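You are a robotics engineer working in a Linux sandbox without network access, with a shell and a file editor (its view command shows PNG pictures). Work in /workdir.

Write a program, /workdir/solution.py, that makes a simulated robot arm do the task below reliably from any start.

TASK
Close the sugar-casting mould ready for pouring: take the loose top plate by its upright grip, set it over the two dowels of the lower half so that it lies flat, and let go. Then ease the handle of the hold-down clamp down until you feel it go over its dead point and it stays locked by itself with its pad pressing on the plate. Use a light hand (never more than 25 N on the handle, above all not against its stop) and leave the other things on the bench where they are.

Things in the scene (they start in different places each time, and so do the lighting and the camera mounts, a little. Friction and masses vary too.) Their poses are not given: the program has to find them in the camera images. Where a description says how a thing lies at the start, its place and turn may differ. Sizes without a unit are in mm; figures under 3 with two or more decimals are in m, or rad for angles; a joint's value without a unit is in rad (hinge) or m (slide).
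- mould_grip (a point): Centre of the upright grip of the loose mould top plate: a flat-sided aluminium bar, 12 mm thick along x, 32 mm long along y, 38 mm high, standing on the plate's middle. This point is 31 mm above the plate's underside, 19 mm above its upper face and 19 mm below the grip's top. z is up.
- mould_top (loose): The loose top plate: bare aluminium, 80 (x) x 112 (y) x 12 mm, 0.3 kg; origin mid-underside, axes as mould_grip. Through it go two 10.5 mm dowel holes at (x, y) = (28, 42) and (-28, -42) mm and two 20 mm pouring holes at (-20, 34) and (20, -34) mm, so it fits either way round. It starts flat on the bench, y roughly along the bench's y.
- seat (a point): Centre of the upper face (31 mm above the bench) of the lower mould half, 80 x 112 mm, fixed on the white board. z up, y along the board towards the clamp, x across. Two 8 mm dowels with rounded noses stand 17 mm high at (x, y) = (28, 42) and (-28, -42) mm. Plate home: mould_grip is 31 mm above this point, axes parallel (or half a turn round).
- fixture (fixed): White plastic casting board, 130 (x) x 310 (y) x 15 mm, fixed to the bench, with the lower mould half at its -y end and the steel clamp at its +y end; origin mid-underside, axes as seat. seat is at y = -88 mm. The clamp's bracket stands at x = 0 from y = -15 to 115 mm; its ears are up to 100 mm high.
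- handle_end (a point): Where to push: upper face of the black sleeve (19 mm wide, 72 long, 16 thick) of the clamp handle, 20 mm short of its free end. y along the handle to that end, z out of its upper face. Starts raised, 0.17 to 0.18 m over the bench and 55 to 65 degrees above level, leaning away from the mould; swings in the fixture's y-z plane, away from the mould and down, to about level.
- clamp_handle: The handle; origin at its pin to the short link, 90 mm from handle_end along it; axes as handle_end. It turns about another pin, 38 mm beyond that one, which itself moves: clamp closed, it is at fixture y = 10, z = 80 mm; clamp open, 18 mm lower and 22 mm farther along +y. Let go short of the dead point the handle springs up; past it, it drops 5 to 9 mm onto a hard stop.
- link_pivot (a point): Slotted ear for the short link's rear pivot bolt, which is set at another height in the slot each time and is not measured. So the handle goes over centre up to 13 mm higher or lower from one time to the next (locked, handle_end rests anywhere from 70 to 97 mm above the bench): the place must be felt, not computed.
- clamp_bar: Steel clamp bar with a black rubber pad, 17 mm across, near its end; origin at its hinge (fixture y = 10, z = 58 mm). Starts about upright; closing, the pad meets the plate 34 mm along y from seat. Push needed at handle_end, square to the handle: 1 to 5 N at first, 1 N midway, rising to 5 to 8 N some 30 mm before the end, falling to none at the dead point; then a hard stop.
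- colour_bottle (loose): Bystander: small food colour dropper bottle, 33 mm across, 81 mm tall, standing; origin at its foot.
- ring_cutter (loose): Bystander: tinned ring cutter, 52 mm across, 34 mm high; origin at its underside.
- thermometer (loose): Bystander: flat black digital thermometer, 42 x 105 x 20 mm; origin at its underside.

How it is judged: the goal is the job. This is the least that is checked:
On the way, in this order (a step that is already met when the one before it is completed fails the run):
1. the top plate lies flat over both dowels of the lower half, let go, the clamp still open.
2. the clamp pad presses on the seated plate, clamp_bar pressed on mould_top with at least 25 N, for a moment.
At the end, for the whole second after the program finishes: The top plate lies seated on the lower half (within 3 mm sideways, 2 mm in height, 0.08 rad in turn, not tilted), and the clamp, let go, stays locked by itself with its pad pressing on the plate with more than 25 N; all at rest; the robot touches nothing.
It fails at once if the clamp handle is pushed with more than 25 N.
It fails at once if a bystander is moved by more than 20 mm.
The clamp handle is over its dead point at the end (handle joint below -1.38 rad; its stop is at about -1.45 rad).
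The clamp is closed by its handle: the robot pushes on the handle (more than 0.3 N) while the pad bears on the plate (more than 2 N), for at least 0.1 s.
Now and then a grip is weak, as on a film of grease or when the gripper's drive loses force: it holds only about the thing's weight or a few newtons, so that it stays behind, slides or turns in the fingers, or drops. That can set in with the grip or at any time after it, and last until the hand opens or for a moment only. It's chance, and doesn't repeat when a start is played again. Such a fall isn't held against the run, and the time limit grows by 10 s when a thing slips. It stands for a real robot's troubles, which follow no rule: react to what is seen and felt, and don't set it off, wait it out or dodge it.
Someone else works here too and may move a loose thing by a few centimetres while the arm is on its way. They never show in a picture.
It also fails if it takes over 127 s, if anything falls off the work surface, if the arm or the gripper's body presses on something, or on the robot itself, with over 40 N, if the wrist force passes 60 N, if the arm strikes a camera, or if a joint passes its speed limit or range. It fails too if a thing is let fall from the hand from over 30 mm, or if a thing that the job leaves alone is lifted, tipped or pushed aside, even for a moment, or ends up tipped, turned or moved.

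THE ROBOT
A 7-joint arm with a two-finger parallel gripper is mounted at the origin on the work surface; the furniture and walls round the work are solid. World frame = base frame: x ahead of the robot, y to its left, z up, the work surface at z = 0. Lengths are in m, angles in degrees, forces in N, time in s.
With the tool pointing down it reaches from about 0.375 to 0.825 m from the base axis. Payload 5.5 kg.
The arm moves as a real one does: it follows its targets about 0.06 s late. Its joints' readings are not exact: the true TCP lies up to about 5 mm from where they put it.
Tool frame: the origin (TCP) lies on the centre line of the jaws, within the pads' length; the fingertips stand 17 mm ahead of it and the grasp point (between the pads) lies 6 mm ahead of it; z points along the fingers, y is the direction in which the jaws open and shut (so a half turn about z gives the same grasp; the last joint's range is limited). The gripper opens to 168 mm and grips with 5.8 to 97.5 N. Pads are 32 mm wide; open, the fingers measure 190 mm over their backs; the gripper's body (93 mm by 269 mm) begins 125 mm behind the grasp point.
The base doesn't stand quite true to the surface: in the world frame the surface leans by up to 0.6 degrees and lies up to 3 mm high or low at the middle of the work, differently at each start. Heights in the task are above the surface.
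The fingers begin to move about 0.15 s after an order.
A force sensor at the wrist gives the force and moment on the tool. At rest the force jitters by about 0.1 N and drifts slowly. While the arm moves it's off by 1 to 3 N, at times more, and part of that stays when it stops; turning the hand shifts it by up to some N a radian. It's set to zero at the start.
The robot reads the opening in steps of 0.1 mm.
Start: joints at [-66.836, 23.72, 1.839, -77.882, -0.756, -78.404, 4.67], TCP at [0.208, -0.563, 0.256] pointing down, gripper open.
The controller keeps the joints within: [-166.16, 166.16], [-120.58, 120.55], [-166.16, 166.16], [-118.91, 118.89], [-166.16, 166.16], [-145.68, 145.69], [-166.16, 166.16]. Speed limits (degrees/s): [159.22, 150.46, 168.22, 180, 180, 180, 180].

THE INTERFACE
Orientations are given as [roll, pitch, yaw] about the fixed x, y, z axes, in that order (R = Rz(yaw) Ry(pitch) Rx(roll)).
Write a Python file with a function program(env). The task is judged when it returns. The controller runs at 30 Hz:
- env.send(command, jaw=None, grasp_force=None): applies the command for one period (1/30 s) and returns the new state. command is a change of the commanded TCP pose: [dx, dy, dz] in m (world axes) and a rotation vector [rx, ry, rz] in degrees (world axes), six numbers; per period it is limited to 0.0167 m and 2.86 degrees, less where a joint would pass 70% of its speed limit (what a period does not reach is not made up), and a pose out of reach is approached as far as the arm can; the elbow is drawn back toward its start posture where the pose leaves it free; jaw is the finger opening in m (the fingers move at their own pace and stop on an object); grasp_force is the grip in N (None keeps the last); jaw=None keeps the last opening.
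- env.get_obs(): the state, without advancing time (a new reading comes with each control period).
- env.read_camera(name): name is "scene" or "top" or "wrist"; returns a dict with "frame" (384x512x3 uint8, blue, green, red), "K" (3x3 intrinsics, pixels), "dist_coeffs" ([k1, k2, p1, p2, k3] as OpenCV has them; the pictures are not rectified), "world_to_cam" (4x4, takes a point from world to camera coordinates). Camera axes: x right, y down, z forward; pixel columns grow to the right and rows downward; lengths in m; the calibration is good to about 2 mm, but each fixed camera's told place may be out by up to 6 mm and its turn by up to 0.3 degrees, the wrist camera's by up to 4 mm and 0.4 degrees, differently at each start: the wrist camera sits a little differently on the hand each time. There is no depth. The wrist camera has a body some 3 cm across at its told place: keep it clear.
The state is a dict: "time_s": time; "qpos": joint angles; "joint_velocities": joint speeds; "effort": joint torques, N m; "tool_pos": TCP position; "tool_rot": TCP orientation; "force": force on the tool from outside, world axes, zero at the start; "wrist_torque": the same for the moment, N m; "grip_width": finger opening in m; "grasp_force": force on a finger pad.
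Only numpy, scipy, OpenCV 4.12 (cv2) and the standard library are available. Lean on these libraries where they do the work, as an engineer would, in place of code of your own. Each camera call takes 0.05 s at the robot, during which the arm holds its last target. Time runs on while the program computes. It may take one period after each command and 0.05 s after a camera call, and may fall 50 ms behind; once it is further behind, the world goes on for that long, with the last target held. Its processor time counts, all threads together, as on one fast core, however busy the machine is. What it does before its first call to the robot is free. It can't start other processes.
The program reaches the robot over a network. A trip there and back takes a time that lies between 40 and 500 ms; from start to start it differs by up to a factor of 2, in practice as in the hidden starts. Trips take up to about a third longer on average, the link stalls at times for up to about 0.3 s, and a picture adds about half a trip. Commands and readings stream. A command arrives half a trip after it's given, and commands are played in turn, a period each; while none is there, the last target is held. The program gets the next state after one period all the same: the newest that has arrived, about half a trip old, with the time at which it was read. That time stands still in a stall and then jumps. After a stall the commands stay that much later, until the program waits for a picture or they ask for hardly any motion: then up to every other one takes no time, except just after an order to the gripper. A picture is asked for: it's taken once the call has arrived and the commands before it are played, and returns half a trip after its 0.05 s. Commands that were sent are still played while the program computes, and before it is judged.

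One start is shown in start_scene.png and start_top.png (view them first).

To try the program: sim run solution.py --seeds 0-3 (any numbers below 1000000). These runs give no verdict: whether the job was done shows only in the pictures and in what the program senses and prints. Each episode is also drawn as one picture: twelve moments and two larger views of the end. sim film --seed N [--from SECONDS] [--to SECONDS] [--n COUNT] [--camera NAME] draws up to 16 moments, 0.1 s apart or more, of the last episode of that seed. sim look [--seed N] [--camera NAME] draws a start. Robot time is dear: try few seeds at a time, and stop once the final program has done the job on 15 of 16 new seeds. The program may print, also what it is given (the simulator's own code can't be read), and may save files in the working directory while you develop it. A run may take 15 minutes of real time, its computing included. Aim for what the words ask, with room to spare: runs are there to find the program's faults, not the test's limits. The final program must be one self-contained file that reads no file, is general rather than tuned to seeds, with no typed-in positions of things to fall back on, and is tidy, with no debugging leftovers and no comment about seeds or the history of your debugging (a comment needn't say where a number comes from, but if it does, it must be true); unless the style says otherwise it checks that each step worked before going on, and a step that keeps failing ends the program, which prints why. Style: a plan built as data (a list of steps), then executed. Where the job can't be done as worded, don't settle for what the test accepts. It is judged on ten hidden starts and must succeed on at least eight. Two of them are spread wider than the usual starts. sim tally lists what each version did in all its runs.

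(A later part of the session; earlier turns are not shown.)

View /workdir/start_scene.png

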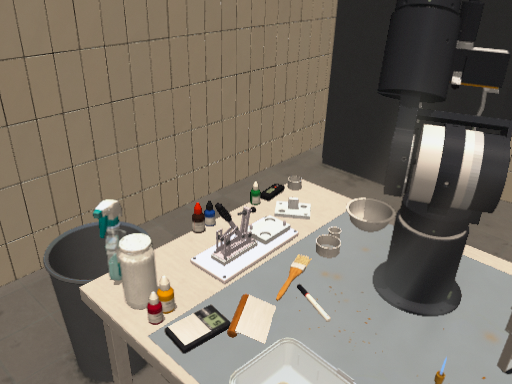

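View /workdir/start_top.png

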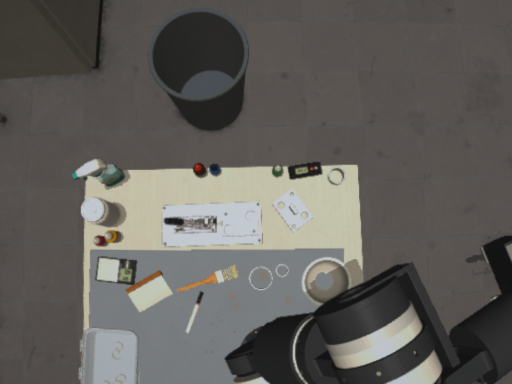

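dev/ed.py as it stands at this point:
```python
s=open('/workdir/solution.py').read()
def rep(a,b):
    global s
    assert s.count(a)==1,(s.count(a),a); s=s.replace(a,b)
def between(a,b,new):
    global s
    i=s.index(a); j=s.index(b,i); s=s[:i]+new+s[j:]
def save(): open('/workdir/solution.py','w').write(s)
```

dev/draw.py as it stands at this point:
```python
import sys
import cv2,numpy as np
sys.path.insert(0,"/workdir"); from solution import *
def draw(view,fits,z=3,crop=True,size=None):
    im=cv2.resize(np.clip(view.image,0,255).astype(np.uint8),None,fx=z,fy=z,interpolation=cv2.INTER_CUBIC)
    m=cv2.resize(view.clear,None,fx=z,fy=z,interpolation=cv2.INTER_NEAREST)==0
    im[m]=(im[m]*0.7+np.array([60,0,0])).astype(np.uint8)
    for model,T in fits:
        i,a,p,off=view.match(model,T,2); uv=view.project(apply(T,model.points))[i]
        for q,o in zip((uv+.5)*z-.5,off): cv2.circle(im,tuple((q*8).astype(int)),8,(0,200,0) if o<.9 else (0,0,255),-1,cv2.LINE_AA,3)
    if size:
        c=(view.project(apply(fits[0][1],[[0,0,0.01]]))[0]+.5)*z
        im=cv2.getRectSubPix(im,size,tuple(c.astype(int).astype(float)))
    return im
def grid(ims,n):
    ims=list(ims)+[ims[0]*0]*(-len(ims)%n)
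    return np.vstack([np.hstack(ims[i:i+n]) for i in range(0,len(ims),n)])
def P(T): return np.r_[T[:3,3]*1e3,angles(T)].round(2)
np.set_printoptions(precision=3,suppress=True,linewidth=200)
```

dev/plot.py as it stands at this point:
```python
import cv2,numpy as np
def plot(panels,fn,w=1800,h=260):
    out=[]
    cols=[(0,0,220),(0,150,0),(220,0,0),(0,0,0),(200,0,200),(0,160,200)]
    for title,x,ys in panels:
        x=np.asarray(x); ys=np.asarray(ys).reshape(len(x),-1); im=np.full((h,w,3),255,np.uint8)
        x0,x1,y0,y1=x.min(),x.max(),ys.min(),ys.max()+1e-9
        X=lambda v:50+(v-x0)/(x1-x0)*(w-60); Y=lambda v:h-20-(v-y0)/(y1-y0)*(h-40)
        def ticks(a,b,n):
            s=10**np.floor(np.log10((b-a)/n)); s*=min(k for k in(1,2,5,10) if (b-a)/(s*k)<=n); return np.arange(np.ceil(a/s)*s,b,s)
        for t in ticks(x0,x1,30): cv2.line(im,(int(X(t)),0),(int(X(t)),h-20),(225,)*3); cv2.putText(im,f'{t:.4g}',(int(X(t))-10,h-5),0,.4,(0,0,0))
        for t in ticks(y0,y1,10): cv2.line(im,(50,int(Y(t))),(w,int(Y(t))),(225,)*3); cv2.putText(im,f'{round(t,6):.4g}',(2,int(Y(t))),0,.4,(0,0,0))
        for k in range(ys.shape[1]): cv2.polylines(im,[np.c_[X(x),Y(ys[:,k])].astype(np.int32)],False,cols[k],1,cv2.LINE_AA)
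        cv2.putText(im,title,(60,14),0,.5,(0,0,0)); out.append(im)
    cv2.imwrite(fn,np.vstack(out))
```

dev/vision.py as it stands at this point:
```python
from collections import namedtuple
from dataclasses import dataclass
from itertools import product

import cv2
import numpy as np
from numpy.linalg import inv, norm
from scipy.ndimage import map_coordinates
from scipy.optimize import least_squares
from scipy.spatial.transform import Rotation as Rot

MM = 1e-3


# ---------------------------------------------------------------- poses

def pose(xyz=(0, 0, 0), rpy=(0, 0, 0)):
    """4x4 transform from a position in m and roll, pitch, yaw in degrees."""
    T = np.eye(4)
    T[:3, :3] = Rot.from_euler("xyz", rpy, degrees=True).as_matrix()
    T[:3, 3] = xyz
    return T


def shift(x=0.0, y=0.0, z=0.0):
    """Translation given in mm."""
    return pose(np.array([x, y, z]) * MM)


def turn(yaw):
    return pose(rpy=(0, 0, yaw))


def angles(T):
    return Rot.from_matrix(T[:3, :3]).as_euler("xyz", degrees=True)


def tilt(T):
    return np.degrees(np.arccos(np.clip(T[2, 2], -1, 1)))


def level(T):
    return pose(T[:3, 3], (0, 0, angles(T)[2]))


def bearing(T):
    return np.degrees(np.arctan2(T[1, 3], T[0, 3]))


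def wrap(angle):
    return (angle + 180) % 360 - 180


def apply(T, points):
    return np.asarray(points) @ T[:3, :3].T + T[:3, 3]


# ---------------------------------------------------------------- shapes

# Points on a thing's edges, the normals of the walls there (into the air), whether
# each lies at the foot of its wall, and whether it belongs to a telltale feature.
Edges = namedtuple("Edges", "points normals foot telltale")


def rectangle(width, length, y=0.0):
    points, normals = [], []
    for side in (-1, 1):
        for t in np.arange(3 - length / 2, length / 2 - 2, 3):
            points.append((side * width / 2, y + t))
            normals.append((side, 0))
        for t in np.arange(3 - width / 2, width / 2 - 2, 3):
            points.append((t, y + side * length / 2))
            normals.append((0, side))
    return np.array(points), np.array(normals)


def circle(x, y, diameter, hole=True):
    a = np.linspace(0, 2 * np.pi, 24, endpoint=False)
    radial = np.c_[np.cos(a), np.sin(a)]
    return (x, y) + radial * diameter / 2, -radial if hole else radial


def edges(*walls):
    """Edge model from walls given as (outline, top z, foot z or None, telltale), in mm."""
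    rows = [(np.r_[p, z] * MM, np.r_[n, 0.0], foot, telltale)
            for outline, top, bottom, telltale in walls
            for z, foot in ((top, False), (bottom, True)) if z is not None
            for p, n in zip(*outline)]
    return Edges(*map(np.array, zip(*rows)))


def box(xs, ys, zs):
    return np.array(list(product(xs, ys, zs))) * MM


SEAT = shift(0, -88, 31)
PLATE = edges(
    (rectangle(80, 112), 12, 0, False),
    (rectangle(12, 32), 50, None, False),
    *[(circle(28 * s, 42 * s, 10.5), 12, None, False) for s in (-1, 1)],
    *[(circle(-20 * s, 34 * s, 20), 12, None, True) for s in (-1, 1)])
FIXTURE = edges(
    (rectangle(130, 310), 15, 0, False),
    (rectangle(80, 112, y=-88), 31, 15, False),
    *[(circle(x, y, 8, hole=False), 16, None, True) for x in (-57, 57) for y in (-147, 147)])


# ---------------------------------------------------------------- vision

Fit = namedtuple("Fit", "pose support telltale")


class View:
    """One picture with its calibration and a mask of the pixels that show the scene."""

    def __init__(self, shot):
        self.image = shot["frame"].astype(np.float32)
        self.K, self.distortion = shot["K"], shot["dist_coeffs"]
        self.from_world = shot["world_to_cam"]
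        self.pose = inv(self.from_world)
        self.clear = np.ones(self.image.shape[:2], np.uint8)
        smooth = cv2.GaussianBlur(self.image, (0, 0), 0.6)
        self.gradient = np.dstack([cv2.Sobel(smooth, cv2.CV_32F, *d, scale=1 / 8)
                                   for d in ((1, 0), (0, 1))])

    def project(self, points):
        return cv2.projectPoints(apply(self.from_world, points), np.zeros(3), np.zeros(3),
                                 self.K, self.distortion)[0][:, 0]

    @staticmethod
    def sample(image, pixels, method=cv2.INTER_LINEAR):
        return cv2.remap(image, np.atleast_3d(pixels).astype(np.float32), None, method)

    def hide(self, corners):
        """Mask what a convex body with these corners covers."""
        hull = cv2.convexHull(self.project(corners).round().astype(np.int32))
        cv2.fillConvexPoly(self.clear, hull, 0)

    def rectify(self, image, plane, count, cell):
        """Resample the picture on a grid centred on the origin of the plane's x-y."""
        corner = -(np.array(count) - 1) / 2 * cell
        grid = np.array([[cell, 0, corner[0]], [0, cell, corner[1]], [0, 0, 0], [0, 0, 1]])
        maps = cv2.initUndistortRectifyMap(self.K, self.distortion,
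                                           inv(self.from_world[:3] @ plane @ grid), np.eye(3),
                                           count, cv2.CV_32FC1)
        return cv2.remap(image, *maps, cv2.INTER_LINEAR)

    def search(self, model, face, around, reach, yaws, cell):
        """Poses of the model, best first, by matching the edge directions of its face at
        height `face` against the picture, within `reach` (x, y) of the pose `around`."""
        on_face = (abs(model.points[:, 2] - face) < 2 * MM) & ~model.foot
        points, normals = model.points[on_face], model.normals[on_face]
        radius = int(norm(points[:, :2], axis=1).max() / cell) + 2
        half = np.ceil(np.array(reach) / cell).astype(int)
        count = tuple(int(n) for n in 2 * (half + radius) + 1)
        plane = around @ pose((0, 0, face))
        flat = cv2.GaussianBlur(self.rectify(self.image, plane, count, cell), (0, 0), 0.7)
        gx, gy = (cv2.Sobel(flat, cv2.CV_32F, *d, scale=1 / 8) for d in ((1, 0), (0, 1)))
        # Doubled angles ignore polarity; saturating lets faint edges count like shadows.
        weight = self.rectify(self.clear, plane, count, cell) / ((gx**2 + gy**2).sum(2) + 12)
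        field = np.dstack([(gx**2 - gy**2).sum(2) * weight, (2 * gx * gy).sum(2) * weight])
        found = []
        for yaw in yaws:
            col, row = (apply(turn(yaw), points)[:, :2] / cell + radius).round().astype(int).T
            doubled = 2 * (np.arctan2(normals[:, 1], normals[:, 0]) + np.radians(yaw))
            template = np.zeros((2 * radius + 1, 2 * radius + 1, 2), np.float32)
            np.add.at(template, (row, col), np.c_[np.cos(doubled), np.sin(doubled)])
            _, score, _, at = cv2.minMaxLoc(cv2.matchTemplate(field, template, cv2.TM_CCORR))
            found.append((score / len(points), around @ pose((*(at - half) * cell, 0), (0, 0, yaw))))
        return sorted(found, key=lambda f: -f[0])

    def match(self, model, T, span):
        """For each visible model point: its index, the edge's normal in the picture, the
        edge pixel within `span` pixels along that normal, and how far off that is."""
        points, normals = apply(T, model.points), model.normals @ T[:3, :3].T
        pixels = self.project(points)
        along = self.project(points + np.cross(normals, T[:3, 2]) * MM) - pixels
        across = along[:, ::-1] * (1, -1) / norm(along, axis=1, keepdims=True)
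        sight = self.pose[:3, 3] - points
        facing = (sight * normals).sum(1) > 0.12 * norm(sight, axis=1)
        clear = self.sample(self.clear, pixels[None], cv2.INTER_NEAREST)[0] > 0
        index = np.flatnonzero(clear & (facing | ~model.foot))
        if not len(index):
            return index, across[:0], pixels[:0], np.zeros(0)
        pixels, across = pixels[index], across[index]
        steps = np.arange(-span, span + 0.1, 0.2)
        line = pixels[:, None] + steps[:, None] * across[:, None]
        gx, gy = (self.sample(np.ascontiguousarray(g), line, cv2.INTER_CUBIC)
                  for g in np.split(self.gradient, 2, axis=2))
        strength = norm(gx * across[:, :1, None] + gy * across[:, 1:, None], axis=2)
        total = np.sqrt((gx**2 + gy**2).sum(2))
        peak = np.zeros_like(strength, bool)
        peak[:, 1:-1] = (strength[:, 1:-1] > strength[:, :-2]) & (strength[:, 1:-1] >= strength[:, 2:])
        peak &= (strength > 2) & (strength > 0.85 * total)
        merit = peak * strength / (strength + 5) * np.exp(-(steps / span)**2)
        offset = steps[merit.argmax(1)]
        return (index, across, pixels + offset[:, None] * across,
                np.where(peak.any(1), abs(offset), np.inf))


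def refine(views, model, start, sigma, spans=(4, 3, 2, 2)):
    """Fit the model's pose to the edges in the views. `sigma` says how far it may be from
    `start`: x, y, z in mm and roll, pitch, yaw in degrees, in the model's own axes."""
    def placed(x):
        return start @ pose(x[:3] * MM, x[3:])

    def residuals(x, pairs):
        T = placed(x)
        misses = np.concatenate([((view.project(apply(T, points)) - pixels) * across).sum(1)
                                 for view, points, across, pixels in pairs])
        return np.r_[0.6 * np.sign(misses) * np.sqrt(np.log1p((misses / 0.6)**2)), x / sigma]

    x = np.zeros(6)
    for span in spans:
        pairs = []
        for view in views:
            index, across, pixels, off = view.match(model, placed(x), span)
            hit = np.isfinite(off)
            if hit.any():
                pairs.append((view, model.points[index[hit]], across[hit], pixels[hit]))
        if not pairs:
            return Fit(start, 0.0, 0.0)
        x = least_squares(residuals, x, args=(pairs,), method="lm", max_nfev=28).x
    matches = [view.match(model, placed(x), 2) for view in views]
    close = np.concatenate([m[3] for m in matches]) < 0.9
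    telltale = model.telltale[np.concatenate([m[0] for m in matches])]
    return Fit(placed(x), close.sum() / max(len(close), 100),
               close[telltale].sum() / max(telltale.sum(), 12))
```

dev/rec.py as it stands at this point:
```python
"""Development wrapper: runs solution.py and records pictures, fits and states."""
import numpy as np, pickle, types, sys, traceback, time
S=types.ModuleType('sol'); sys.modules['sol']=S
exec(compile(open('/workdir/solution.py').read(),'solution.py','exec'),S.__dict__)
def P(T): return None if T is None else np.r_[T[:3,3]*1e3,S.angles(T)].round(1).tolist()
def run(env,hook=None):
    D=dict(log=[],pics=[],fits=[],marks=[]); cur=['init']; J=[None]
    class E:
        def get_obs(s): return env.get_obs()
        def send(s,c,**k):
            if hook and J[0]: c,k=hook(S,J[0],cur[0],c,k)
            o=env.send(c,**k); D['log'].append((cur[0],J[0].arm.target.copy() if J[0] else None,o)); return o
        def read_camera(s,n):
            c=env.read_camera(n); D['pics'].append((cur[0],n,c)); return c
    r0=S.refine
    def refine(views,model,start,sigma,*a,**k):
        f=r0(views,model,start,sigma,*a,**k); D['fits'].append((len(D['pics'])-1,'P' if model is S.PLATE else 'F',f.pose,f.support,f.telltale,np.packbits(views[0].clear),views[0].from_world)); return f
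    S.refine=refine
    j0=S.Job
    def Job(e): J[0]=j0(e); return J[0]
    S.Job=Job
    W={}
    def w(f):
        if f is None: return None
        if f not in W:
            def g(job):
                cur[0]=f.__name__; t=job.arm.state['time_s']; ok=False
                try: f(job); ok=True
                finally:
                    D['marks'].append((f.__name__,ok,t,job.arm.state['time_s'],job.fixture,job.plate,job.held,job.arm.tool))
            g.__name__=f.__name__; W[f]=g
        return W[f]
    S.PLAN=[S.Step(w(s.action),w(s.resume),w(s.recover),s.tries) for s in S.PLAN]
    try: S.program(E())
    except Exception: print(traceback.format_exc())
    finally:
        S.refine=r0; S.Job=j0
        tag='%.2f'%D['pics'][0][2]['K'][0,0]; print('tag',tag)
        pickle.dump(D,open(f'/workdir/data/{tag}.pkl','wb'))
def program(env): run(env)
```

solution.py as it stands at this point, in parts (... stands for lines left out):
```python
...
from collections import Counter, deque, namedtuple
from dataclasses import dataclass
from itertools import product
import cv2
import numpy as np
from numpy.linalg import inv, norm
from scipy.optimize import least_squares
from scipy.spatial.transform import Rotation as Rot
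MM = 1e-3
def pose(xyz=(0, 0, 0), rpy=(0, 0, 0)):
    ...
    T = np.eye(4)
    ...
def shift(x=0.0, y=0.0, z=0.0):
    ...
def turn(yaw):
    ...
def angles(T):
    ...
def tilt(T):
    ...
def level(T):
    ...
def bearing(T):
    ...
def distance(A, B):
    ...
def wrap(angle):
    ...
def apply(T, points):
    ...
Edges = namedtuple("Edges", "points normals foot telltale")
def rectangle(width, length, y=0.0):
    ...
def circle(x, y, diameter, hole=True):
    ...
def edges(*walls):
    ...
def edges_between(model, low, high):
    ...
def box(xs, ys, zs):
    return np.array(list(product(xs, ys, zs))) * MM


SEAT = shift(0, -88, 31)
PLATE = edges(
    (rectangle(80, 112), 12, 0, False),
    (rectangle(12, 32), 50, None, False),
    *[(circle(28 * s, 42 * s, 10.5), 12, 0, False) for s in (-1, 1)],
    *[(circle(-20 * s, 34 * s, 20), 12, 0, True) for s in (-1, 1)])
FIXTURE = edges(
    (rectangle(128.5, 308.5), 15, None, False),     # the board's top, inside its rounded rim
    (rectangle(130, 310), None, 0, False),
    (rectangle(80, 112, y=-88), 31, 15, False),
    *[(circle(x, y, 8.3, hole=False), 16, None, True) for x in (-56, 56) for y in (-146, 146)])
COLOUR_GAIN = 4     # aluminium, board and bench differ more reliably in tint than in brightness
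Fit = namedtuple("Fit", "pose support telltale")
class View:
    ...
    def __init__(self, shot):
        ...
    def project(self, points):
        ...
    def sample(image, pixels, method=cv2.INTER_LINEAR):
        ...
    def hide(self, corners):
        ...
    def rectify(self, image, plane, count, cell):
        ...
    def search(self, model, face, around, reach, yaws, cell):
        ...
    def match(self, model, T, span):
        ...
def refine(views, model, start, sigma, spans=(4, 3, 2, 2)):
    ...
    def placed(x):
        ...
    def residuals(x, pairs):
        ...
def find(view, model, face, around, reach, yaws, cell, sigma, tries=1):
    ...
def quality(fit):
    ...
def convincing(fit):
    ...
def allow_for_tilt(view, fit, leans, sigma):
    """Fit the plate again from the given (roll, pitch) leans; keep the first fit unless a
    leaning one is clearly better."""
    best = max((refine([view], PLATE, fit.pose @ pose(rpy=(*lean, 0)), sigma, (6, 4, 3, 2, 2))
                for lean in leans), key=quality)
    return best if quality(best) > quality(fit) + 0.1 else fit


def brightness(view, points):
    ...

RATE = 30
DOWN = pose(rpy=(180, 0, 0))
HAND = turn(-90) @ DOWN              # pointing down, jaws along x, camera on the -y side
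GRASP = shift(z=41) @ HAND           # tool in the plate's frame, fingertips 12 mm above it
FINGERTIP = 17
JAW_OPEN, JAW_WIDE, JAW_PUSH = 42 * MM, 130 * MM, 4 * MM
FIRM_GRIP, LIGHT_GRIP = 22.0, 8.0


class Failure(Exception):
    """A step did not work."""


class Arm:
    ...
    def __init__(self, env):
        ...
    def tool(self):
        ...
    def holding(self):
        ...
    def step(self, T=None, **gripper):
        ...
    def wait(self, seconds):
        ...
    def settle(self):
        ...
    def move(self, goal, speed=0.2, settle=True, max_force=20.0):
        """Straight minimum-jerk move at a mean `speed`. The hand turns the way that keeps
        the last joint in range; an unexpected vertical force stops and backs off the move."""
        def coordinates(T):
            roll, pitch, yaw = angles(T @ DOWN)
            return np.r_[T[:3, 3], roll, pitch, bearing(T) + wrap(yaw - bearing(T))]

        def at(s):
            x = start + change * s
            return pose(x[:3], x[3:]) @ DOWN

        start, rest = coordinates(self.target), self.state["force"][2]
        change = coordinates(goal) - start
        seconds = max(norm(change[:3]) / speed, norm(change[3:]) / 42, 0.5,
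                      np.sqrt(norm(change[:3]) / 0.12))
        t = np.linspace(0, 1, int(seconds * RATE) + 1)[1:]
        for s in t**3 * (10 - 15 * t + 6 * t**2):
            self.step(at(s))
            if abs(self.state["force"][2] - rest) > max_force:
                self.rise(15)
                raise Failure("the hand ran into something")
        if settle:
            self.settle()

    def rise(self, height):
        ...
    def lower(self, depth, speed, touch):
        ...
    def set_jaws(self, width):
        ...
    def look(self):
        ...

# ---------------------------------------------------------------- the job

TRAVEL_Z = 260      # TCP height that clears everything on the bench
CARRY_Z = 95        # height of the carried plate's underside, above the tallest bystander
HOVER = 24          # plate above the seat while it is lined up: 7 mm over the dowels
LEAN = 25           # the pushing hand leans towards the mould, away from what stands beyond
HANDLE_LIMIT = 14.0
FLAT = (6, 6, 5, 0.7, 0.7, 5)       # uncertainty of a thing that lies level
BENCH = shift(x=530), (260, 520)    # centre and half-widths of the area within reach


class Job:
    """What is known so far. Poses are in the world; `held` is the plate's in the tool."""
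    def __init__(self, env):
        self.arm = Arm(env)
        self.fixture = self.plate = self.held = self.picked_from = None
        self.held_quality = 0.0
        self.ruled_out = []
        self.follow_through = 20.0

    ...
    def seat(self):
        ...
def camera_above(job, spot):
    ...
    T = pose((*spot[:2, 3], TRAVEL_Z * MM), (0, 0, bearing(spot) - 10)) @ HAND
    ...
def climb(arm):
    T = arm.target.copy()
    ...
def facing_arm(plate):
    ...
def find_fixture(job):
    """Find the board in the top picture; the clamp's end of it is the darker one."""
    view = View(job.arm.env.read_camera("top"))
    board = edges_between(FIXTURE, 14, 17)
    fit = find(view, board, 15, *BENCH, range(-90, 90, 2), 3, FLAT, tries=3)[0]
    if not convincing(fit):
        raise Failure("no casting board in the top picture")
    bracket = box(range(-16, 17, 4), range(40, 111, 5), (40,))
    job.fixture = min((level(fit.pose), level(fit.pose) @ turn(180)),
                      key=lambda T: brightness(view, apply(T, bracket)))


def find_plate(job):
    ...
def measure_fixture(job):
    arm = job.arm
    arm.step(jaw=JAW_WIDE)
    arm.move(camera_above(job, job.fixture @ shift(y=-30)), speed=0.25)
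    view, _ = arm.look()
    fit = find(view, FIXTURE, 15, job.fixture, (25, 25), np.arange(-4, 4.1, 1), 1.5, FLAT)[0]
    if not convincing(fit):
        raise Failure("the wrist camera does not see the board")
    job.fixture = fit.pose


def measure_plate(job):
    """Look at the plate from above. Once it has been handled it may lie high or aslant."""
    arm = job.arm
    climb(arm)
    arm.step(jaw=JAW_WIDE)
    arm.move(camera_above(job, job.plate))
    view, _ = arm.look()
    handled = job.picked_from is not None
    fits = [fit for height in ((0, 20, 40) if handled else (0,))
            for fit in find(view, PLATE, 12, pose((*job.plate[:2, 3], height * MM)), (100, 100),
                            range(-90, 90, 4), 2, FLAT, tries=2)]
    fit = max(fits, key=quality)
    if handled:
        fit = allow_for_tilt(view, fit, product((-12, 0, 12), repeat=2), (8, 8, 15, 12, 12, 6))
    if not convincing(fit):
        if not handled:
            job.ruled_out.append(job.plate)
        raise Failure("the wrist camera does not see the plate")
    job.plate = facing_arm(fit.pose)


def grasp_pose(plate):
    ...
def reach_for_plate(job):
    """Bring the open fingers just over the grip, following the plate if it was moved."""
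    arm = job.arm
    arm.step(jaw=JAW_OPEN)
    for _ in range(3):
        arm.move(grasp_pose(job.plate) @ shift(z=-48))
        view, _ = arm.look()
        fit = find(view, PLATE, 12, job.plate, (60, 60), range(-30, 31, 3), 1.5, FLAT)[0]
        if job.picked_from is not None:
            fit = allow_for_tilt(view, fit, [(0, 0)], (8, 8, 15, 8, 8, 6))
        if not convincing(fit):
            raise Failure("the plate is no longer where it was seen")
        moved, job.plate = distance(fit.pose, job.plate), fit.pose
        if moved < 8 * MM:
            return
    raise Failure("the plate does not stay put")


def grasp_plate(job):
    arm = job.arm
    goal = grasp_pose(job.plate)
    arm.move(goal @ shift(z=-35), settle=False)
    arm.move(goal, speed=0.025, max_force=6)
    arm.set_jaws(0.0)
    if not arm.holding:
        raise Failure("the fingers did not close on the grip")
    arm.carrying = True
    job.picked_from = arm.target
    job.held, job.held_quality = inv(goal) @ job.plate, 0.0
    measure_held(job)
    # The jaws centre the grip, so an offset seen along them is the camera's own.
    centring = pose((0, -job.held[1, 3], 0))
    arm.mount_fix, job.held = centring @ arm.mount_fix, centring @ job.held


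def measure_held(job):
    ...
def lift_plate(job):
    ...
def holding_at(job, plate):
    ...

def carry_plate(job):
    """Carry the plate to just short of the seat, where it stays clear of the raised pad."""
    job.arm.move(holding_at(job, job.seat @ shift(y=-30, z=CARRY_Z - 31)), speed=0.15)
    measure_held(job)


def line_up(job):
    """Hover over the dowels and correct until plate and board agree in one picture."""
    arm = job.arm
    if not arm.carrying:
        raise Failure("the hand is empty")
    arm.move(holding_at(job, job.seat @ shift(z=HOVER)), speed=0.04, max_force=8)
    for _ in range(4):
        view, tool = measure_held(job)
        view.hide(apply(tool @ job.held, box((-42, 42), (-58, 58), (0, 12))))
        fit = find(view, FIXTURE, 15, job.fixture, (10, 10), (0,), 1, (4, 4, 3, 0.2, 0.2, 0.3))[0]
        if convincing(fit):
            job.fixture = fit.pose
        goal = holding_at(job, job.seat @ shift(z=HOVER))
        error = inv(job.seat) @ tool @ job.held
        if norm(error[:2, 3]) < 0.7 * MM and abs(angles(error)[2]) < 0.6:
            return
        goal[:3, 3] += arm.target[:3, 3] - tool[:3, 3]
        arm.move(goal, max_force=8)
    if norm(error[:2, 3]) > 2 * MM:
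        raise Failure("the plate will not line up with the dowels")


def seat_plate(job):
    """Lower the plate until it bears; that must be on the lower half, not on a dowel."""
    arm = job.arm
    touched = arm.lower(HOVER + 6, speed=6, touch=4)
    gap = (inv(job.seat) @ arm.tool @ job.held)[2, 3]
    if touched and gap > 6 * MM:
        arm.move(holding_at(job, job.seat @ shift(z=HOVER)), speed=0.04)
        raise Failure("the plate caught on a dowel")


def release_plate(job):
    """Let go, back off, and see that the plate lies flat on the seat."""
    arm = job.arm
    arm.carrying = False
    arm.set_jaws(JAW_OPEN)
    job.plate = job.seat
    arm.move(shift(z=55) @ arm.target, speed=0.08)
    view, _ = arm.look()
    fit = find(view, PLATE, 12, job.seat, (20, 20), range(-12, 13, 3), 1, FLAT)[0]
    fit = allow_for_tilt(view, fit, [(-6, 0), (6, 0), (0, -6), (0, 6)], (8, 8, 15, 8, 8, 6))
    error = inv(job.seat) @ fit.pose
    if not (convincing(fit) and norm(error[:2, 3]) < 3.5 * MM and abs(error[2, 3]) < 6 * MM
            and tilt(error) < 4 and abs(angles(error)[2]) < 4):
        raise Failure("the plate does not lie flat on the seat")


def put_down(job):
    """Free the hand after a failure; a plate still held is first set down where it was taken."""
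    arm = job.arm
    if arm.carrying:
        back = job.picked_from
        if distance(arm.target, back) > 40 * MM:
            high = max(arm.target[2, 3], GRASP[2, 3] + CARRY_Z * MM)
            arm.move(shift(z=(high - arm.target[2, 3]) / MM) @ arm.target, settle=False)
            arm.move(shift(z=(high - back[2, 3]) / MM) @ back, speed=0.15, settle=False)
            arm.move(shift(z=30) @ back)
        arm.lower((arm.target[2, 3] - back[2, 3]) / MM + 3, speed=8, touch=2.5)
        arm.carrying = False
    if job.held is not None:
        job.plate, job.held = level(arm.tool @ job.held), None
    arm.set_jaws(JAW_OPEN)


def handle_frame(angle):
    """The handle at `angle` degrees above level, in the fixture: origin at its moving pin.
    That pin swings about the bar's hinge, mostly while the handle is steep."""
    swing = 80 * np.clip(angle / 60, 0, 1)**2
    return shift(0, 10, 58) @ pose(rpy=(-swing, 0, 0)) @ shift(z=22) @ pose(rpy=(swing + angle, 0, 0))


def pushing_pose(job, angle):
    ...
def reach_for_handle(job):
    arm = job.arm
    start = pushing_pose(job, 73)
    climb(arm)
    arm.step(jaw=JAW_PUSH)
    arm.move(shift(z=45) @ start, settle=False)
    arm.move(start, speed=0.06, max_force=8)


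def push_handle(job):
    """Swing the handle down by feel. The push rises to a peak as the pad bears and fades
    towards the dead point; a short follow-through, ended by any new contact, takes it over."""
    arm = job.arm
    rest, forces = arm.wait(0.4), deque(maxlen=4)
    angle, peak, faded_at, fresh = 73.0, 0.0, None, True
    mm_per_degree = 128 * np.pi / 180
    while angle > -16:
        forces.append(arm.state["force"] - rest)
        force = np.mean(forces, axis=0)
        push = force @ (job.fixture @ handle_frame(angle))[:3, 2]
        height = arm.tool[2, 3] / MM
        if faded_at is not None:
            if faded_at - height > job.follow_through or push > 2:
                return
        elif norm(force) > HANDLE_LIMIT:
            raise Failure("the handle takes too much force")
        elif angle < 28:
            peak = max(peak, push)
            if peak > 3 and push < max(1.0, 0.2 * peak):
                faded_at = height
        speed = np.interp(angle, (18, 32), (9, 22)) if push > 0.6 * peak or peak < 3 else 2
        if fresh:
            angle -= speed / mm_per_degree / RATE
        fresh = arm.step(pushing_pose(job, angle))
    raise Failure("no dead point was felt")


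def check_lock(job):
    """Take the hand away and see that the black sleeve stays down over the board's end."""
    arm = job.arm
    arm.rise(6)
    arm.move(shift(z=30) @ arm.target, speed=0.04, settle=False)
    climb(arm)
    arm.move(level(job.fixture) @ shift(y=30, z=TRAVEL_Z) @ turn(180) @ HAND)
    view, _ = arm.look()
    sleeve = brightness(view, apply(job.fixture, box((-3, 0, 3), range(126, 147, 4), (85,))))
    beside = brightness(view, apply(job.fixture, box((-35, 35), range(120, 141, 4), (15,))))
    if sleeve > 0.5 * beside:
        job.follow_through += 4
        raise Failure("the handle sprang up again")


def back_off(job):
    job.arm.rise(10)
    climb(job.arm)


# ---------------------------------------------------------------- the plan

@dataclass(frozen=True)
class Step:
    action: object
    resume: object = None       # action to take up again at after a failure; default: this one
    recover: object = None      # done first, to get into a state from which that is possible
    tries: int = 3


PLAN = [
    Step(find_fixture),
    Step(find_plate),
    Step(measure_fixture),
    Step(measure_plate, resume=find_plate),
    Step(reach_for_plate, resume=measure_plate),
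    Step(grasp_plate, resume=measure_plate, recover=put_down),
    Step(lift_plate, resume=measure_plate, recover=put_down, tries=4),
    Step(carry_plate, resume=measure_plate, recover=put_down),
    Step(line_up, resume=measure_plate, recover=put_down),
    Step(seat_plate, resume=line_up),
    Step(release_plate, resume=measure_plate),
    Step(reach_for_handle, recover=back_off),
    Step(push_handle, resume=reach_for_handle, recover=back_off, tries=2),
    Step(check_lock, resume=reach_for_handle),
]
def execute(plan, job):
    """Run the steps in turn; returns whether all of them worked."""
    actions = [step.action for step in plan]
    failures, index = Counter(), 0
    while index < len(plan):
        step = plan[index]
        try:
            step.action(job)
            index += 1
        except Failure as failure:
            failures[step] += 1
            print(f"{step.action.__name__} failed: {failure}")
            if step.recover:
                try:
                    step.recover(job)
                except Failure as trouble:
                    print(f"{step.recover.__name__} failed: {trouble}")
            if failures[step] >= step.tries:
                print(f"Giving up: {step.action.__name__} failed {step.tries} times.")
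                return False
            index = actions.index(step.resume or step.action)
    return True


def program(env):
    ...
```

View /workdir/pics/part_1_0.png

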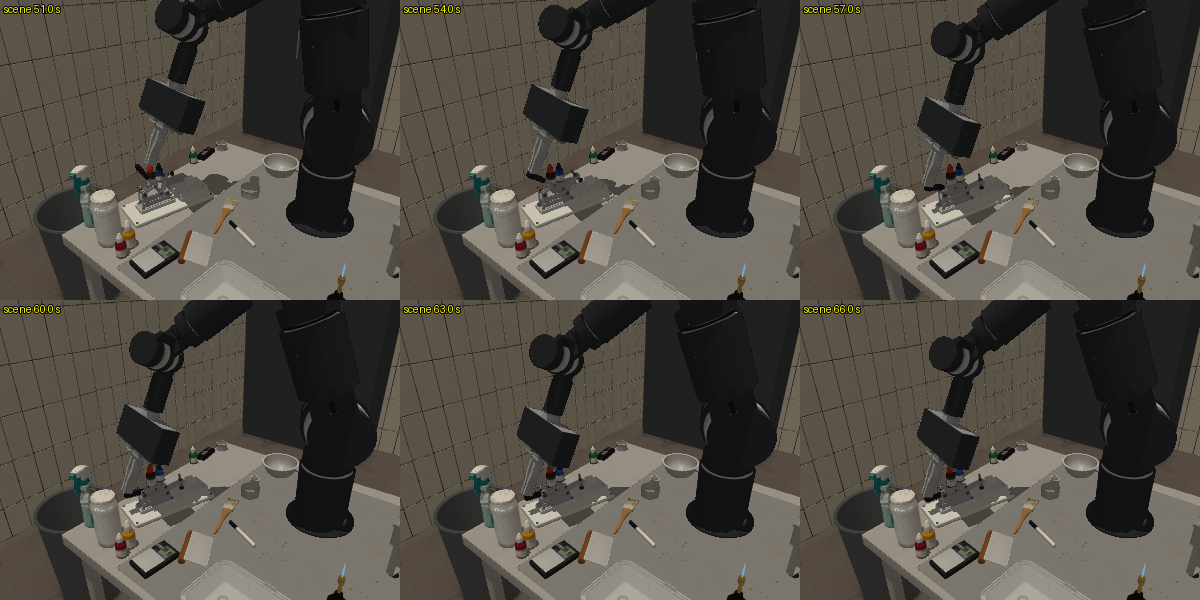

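```bash
cd /workdir; python3 - <<'E'
import sys; sys.path.insert(0,'dev')
from ed import *
rep("10.5), 12, 0","10.5), 12, None"); rep("20), 12, 0","20), 12, None")
rep("return best if quality(best) > quality(fit) + 0.1 else fit","return best if tilt(best.pose) > 4 and quality(best) > quality(fit) + 0.15 else fit")
rep("FIRM_GRIP, LIGHT_GRIP = 22.0, 8.0","FIRM_GRIP, LIGHT_GRIP = 18.0, 8.0")
rep('''if abs(self.state["force"][2] - rest) > max_force:''','''if self.state["force"][2] - rest > max_force:''')
rep("an unexpected vertical force stops","an unexpected force from below stops")
rep("        self.held_quality = 0.0\n","")
rep("self.follow_through = 20.0","self.slack_needed = 3.0")
rep("job.follow_through += 4","job.slack_needed += 4")
rep("HANDLE_LIMIT = 14.0","HANDLE_LIMIT = 17.0")
rep('''    if not convincing(fit):
        raise Failure("no casting board''','''    if fit.support < 0.45:
        raise Failure("no casting board''')
between("    job.held, job.held_quality = inv(goal)","def line_up",'''    job.held = inv(goal) @ job.plate
    view, tool = arm.look()
    fit = find(view, PLATE, 12, tool @ job.held, (12, 12), (-2, 0, 2), 1, (6, 6, 6, 0.7, 0.7, 2))[0]
    if not convincing(fit):
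        raise Failure("the plate is not seen in the fingers")
    job.held = inv(tool) @ fit.pose
    # The jaws centre the grip, so an offset seen along them is the camera's own.
    centring = pose((0, -job.held[1, 3], 0))
    arm.mount_fix, job.held = centring @ arm.mount_fix, centring @ job.held


def measure_slide(job):
    """See how far the plate has slid along the fingers; returns the picture and tool pose."""
    view, tool = job.arm.look()
    fit = max((refine([view], PLATE, tool @ job.held @ shift(z=-slid),
                      (0.05, 0.05, 10, 0.05, 0.05, 0.05), spans=(2, 2, 1.5))
               for slid in (0, -6, 6, 12, 18, 24)), key=quality)
    if not convincing(fit):
        raise Failure("the plate is not seen as it was taken")
    job.held = job.held @ pose((0, 0, (inv(tool @ job.held) @ fit.pose)[2, 3]))
    return view, tool


def lift_plate(job):
    """Lift a little and see that the plate came along, then up to carrying height."""
    arm, before = job.arm, job.held
    arm.move(shift(z=18) @ arm.target, speed=0.04)
    measure_slide(job)
    if distance(job.held, before) > 5 * MM:
        raise Failure("the plate slides in the fingers")
    height = (arm.target @ job.held)[2, 3] / MM
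    arm.move(shift(z=max(CARRY_Z - height, 0)) @ arm.target, settle=False)


def holding_at(job, plate):
    """Tool pose, pointing straight down, that puts the held plate at the given place."""
    return level(plate) @ inv(level(GRASP @ job.held)) @ GRASP


def carry_plate(job):
    """Carry the plate to just short of the seat, where it stays clear of the raised pad."""
    job.arm.move(holding_at(job, job.seat @ shift(y=-30, z=CARRY_Z - 31)), speed=0.15)
    measure_slide(job)


''')
rep("view, tool = measure_held(job)","view, tool = measure_slide(job)")
between("def seat_plate","def put_down",'''def seat_plate(job):
    """Lower the plate until it bears; that must be on the lower half, not on a dowel."""
    def caught():
        return (inv(job.seat) @ arm.tool @ job.held)[2, 3] > 6 * MM

    arm = job.arm
    arm.lower(HOVER + 6, speed=6, touch=4)
    if caught():
        measure_slide(job)
    if caught():
        arm.move(holding_at(job, job.seat @ shift(z=HOVER)), speed=0.03)
        raise Failure("the plate caught on a dowel")


def is_seated(job):
    error = inv(job.seat) @ job.plate
    return (norm(error[:2, 3]) < 3.5 * MM and abs(error[2, 3]) < 6 * MM and tilt(error) < 4
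            and abs(wrap(2 * angles(error)[2])) / 2 < 4)


def release_plate(job):
    """Let go, back off, and see that the plate lies flat on the seat."""
    arm = job.arm
    arm.carrying = False
    arm.set_jaws(JAW_OPEN)
    job.plate, job.held = job.seat, None
    arm.move(shift(z=55) @ arm.target, speed=0.08)
    view, _ = arm.look()
    fit = find(view, PLATE, 12, job.seat, (20, 20), range(-12, 13, 3), 1, FLAT)[0]
    fit = allow_for_tilt(view, fit, [(-6, 0), (6, 0), (0, -6), (0, 6)], ASLANT)
    job.plate = fit.pose
    if not (convincing(fit) and is_seated(job)):
        raise Failure("the plate does not lie flat on the seat")


''')
rep("BENCH = ","ASLANT = (8, 8, 15, 10, 10, 6)      # and of one that may lean on something\nBENCH = ")
rep("(8, 8, 15, 12, 12, 6)","ASLANT"); rep("(8, 8, 15, 8, 8, 6)","ASLANT")
rep("swing = 80 * np.clip(angle / 60, 0, 1)**2","swing = 80 * (max(angle, 0) / 60)**2")
between("def push_handle","def check_lock",'''def push_handle(job):
    """Swing the handle down by feel. The push rises to a peak as the pad bears and fades
    towards the dead point. Past it the handle drops away and the force stays flat, which
    ends the push before the stop; so does the sharp rise of touching the stop."""
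    def push_before(travel):
        """The push when the hand was `travel` mm higher."""
        return next((p for h, p in reversed(trace) if h >= trace[-1][0] + travel), trace[0][1])

    arm = job.arm
    rest, forces, trace = arm.wait(0.4), deque(maxlen=4), []
    angle, peak, fading, fresh = START_ANGLE, 0.0, False, True
    while angle > -16:
        forces.append(arm.state["force"] - rest)
        force = np.mean(forces, axis=0)
        push = force @ (job.fixture @ handle_frame(angle))[:3, 2]
        if angle < 28:
            trace.append((arm.tool[2, 3] / MM, push))
            peak = max(peak, push)
            fading = fading or (peak > 3 and push < 0.7 * peak)
            slack = fading and push < 0.35 * peak and push_before(job.slack_needed) - push < 0.4
            on_stop = angle < 12 and push - push_before(1) > (1.5 if fading else 3)
            if slack or on_stop:
                return
        if norm(force) > HANDLE_LIMIT:
            raise Failure("the handle takes too much force")
        speed = 3.5 if fading else np.interp(angle, (8, 14, 22, 32, 48, 55), (5, 9, 9, 22, 22, 14))
        if fresh:
            angle -= np.degrees(speed / HANDLE_LENGTH) / RATE
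        fresh = arm.step(pushing_pose(job, angle))
    raise Failure("no dead point was felt")


''')
rep("pushing_pose(job, 73)","pushing_pose(job, START_ANGLE)")
rep("HANDLE_LIMIT = ","START_ANGLE = 72.0  # handle angle at which the push starts, steeper than the handle ever stands\nHANDLE_LENGTH = 128\nHANDLE_LIMIT = ")
rep("sleeve > 0.5 * beside","sleeve > 0.35 * beside")
rep("    tries: int = 3\n","    tries: int = 3\n    shortcut: tuple = ()        # (test, action): jump there if the test holds afterwards\n")
rep("Step(reach_for_plate, resume=measure_plate),","Step(reach_for_plate, resume=measure_plate, shortcut=(is_seated, reach_for_handle)),")
rep('''            index += 1
''','''            skip = step.shortcut and step.shortcut[0](job)
            index = actions.index(step.shortcut[1]) if skip else index + 1
''')
save()
E
sed -i 's/w(s.recover),s.tries)/w(s.recover),s.tries,s.shortcut and (s.shortcut[0],w(s.shortcut[1])))/' dev/rec.py
python3 - <<'E'
s=open('/workdir/dev/rec.py').read()
s=s.replace("    j0=S.Job\n","""    b0=S.brightness
    def br(v,p):
        r=b0(v,p); D.setdefault('br',[]).append(float(r)); return r
    S.brightness=br
    j0=S.Job
""").replace("S.refine=r0;","S.refine=r0; S.brightness=b0;")
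open('/workdir/dev/rec.py','w').write(s)
E
cat > dev/summ.py <<'E'
import sys; sys.path.insert(0,'dev')
from draw import *
from plot import plot
import pickle
pan=[];ims=[]
for tag in sys.argv[1:]:
    D=pickle.load(open(f'data/{tag}.pkl','rb'))
    q={}
    for f in D['fits']:
        k=(f[0],f[1]); 
        if k not in q or f[3]+f[4]/2>q[k][3]+q[k][4]/2: q[k]=f
    print(tag,' '.join(f"{''.join(w[0] for w in D['pics'][k[0]][0].split('_'))}{k[1]}{f[3]:.2f}/{f[4]:.2f}" for k,f in q.items()))
    for n,ok,t0,t1,F,Pl,H,T in D['marks']:
        if n=='seat_plate' and H is not None: print('   gap',P(inv(F@SEAT)@T@H),'held',P(GRASP@H),end='')
        if n=='release_plate': print(' seen',P(inv(F@SEAT)@Pl))
    Q=np.array([l[2]['qpos'] for l in D['log']]); print('   br',np.round(D.get('br',[])),'q',Q.min(0).round(),Q.max(0).round())
    L=[l for l in D['log'] if l[0] in('seat_plate','release_plate','push_handle','check_lock')]
    if L:
        f=np.array([l[2]['force'] for l in L]); st=np.array([l[0] for l in L]); a=(st=='seat_plate')|(st=='release_plate')
        if a.any(): f[a]-=f[a][:8].mean(0)
        if (~a).any():
            f[~a]-=f[~a][:8].mean(0); z=np.array([l[2]['tool_pos'][2] for l in L])*1e3
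            i=np.flatnonzero(st=='push_handle'); k=i[np.convolve(f[i,2],np.ones(5)/5,'same')>0.8]
            print('   handle max',norm(f[i],axis=1).max().round(1),'zmin',z[~a].min().round(1),'past 0.8N',(z[k[-1]]-z[~a].min()).round(1) if len(k) else None)
        pan.append((tag,np.arange(len(L))/30,np.c_[f,np.where(st=='push_handle',-3,0)]))
    for name in('release_plate','check_lock'):
        c=[p[2] for p in D['pics'] if p[0]==name]
        ims.append(cv2.resize(c[-1]['frame'][40:280,136:376],(320,320)) if c else np.zeros((320,320,3),np.uint8))
if pan: plot(pan,'m2.png',h=200)
cv2.imwrite('m.png',grid(ims,6))
E
sim run dev/rec.py --seeds 1-3 | tee out.txt; python3 dev/summ.py $(grep -oP 'tag \K.*' out.txt)
```

View /workdir/m.png

View /workdir/m2.png

```text
seed 1: ran (103.27 s, 2.33 s of it while the program computed)
  peaks (forces smoothed over 0.04 s; joint_speed as a share of its limit): {'wrist_N': 35.7, 'joint_speed': 0.62}
  printed:
    check_lock failed: the handle sprang up again
    check_lock failed: the handle sprang up again
    check_lock failed: the handle sprang up again
    Giving up: check_lock failed 3 times.
    tag 306.88
seed 2: ran (59.05 s, 2.38 s of it while the program computed)
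  peaks (forces smoothed over 0.04 s; joint_speed as a share of its limit): {'wrist_N': 36.34, 'joint_speed': 0.59}; upsets: ['mould_top was moved 19 mm at 9.7 s']
  printed:
    The plate is seated and the clamp is locked.
    tag 306.88
seed 3: ran (57.8 s, 1.81 s of it while the program computed)
  peaks (forces smoothed over 0.04 s; joint_speed as a share of its limit): {'wrist_N': 37.31, 'joint_speed': 0.61}; upsets: ['mould_top was moved 25 mm at 3.8 s']
  printed:
    The plate is seated and the clamp is locked.
    tag 306.88
seed 1 drawn, picture: /workdir/pics/film_8_1.png
seed 2 drawn, picture: /workdir/pics/film_8_2.png
seed 3 drawn, picture: /workdir/pics/film_8_3.png
3 run
306.88 ffF0.93/0.90 fpP0.98/1.00 mfF0.91/0.98 mpP0.90/0.73 rfpP0.77/0.46 gpP0.77/0.50 lpP0.81/0.42 cpP0.80/0.58 luP0.88/0.58 luF0.94/0.81 luP0.83/0.54 luF0.93/0.79 luP0.81/0.50 luF0.91/0.77 luP0.86/0.54 luF0.91/0.76 rpP0.84/0.83
   gap [-0.06 -0.45  4.41 -0.78  0.47 -0.01] held [-0.01 -0.14  0.31 -0.16  0.43  0.2 ] seen [ 0.21  0.33  4.92 -0.05  0.67  0.15]
   br [ 80. 164.  63. 179.  63. 179.  63. 178.] q [ -67.  -10.  -12. -116.   -7.  -78. -101.] [ 38.  29.  32. -78.  30. -46. 134.]
   handle max 10.9 zmin 105.0 past 0.8N 0.8
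306.88 ffF0.93/0.90 fpP0.98/1.00 mfF0.91/0.98 mpP0.90/0.73 rfpP0.77/0.46 gpP0.77/0.50 lpP0.81/0.42 cpP0.80/0.58 luP0.88/0.58 luF0.94/0.81 luP0.83/0.54 luF0.93/0.79 luP0.81/0.50 luF0.91/0.77 luP0.86/0.54 luF0.91/0.76 rpP0.84/0.83
   gap [-0.06 -0.45  4.41 -0.78  0.47 -0.01] held [-0.01 -0.14  0.31 -0.16  0.43  0.2 ] seen [ 0.21  0.33  4.92 -0.05  0.67  0.15]
   br [ 80. 164.  63. 179.  63. 179.  63. 178.] q [ -67.  -10.  -12. -116.   -7.  -78. -101.] [ 38.  29.  32. -78.  30. -46. 134.]
   handle max 10.9 zmin 105.0 past 0.8N 0.8
306.88 ffF0.93/0.90 fpP0.98/1.00 mfF0.91/0.98 mpP0.90/0.73 rfpP0.77/0.46 gpP0.77/0.50 lpP0.81/0.42 cpP0.80/0.58 luP0.88/0.58 luF0.94/0.81 luP0.83/0.54 luF0.93/0.79 luP0.81/0.50 luF0.91/0.77 luP0.86/0.54 luF0.91/0.76 rpP0.84/0.83
   gap [-0.06 -0.45  4.41 -0.78  0.47 -0.01] held [-0.01 -0.14  0.31 -0.16  0.43  0.2 ] seen [ 0.21  0.33  4.92 -0.05  0.67  0.15]
   br [ 80. 164.  63. 179.  63. 179.  63. 178.] q [ -67.  -10.  -12. -116.   -7.  -78. -101.] [ 38.  29.  32. -78.  30. -46. 134.]
   handle max 10.9 zmin 105.0 past 0.8N 0.8
```

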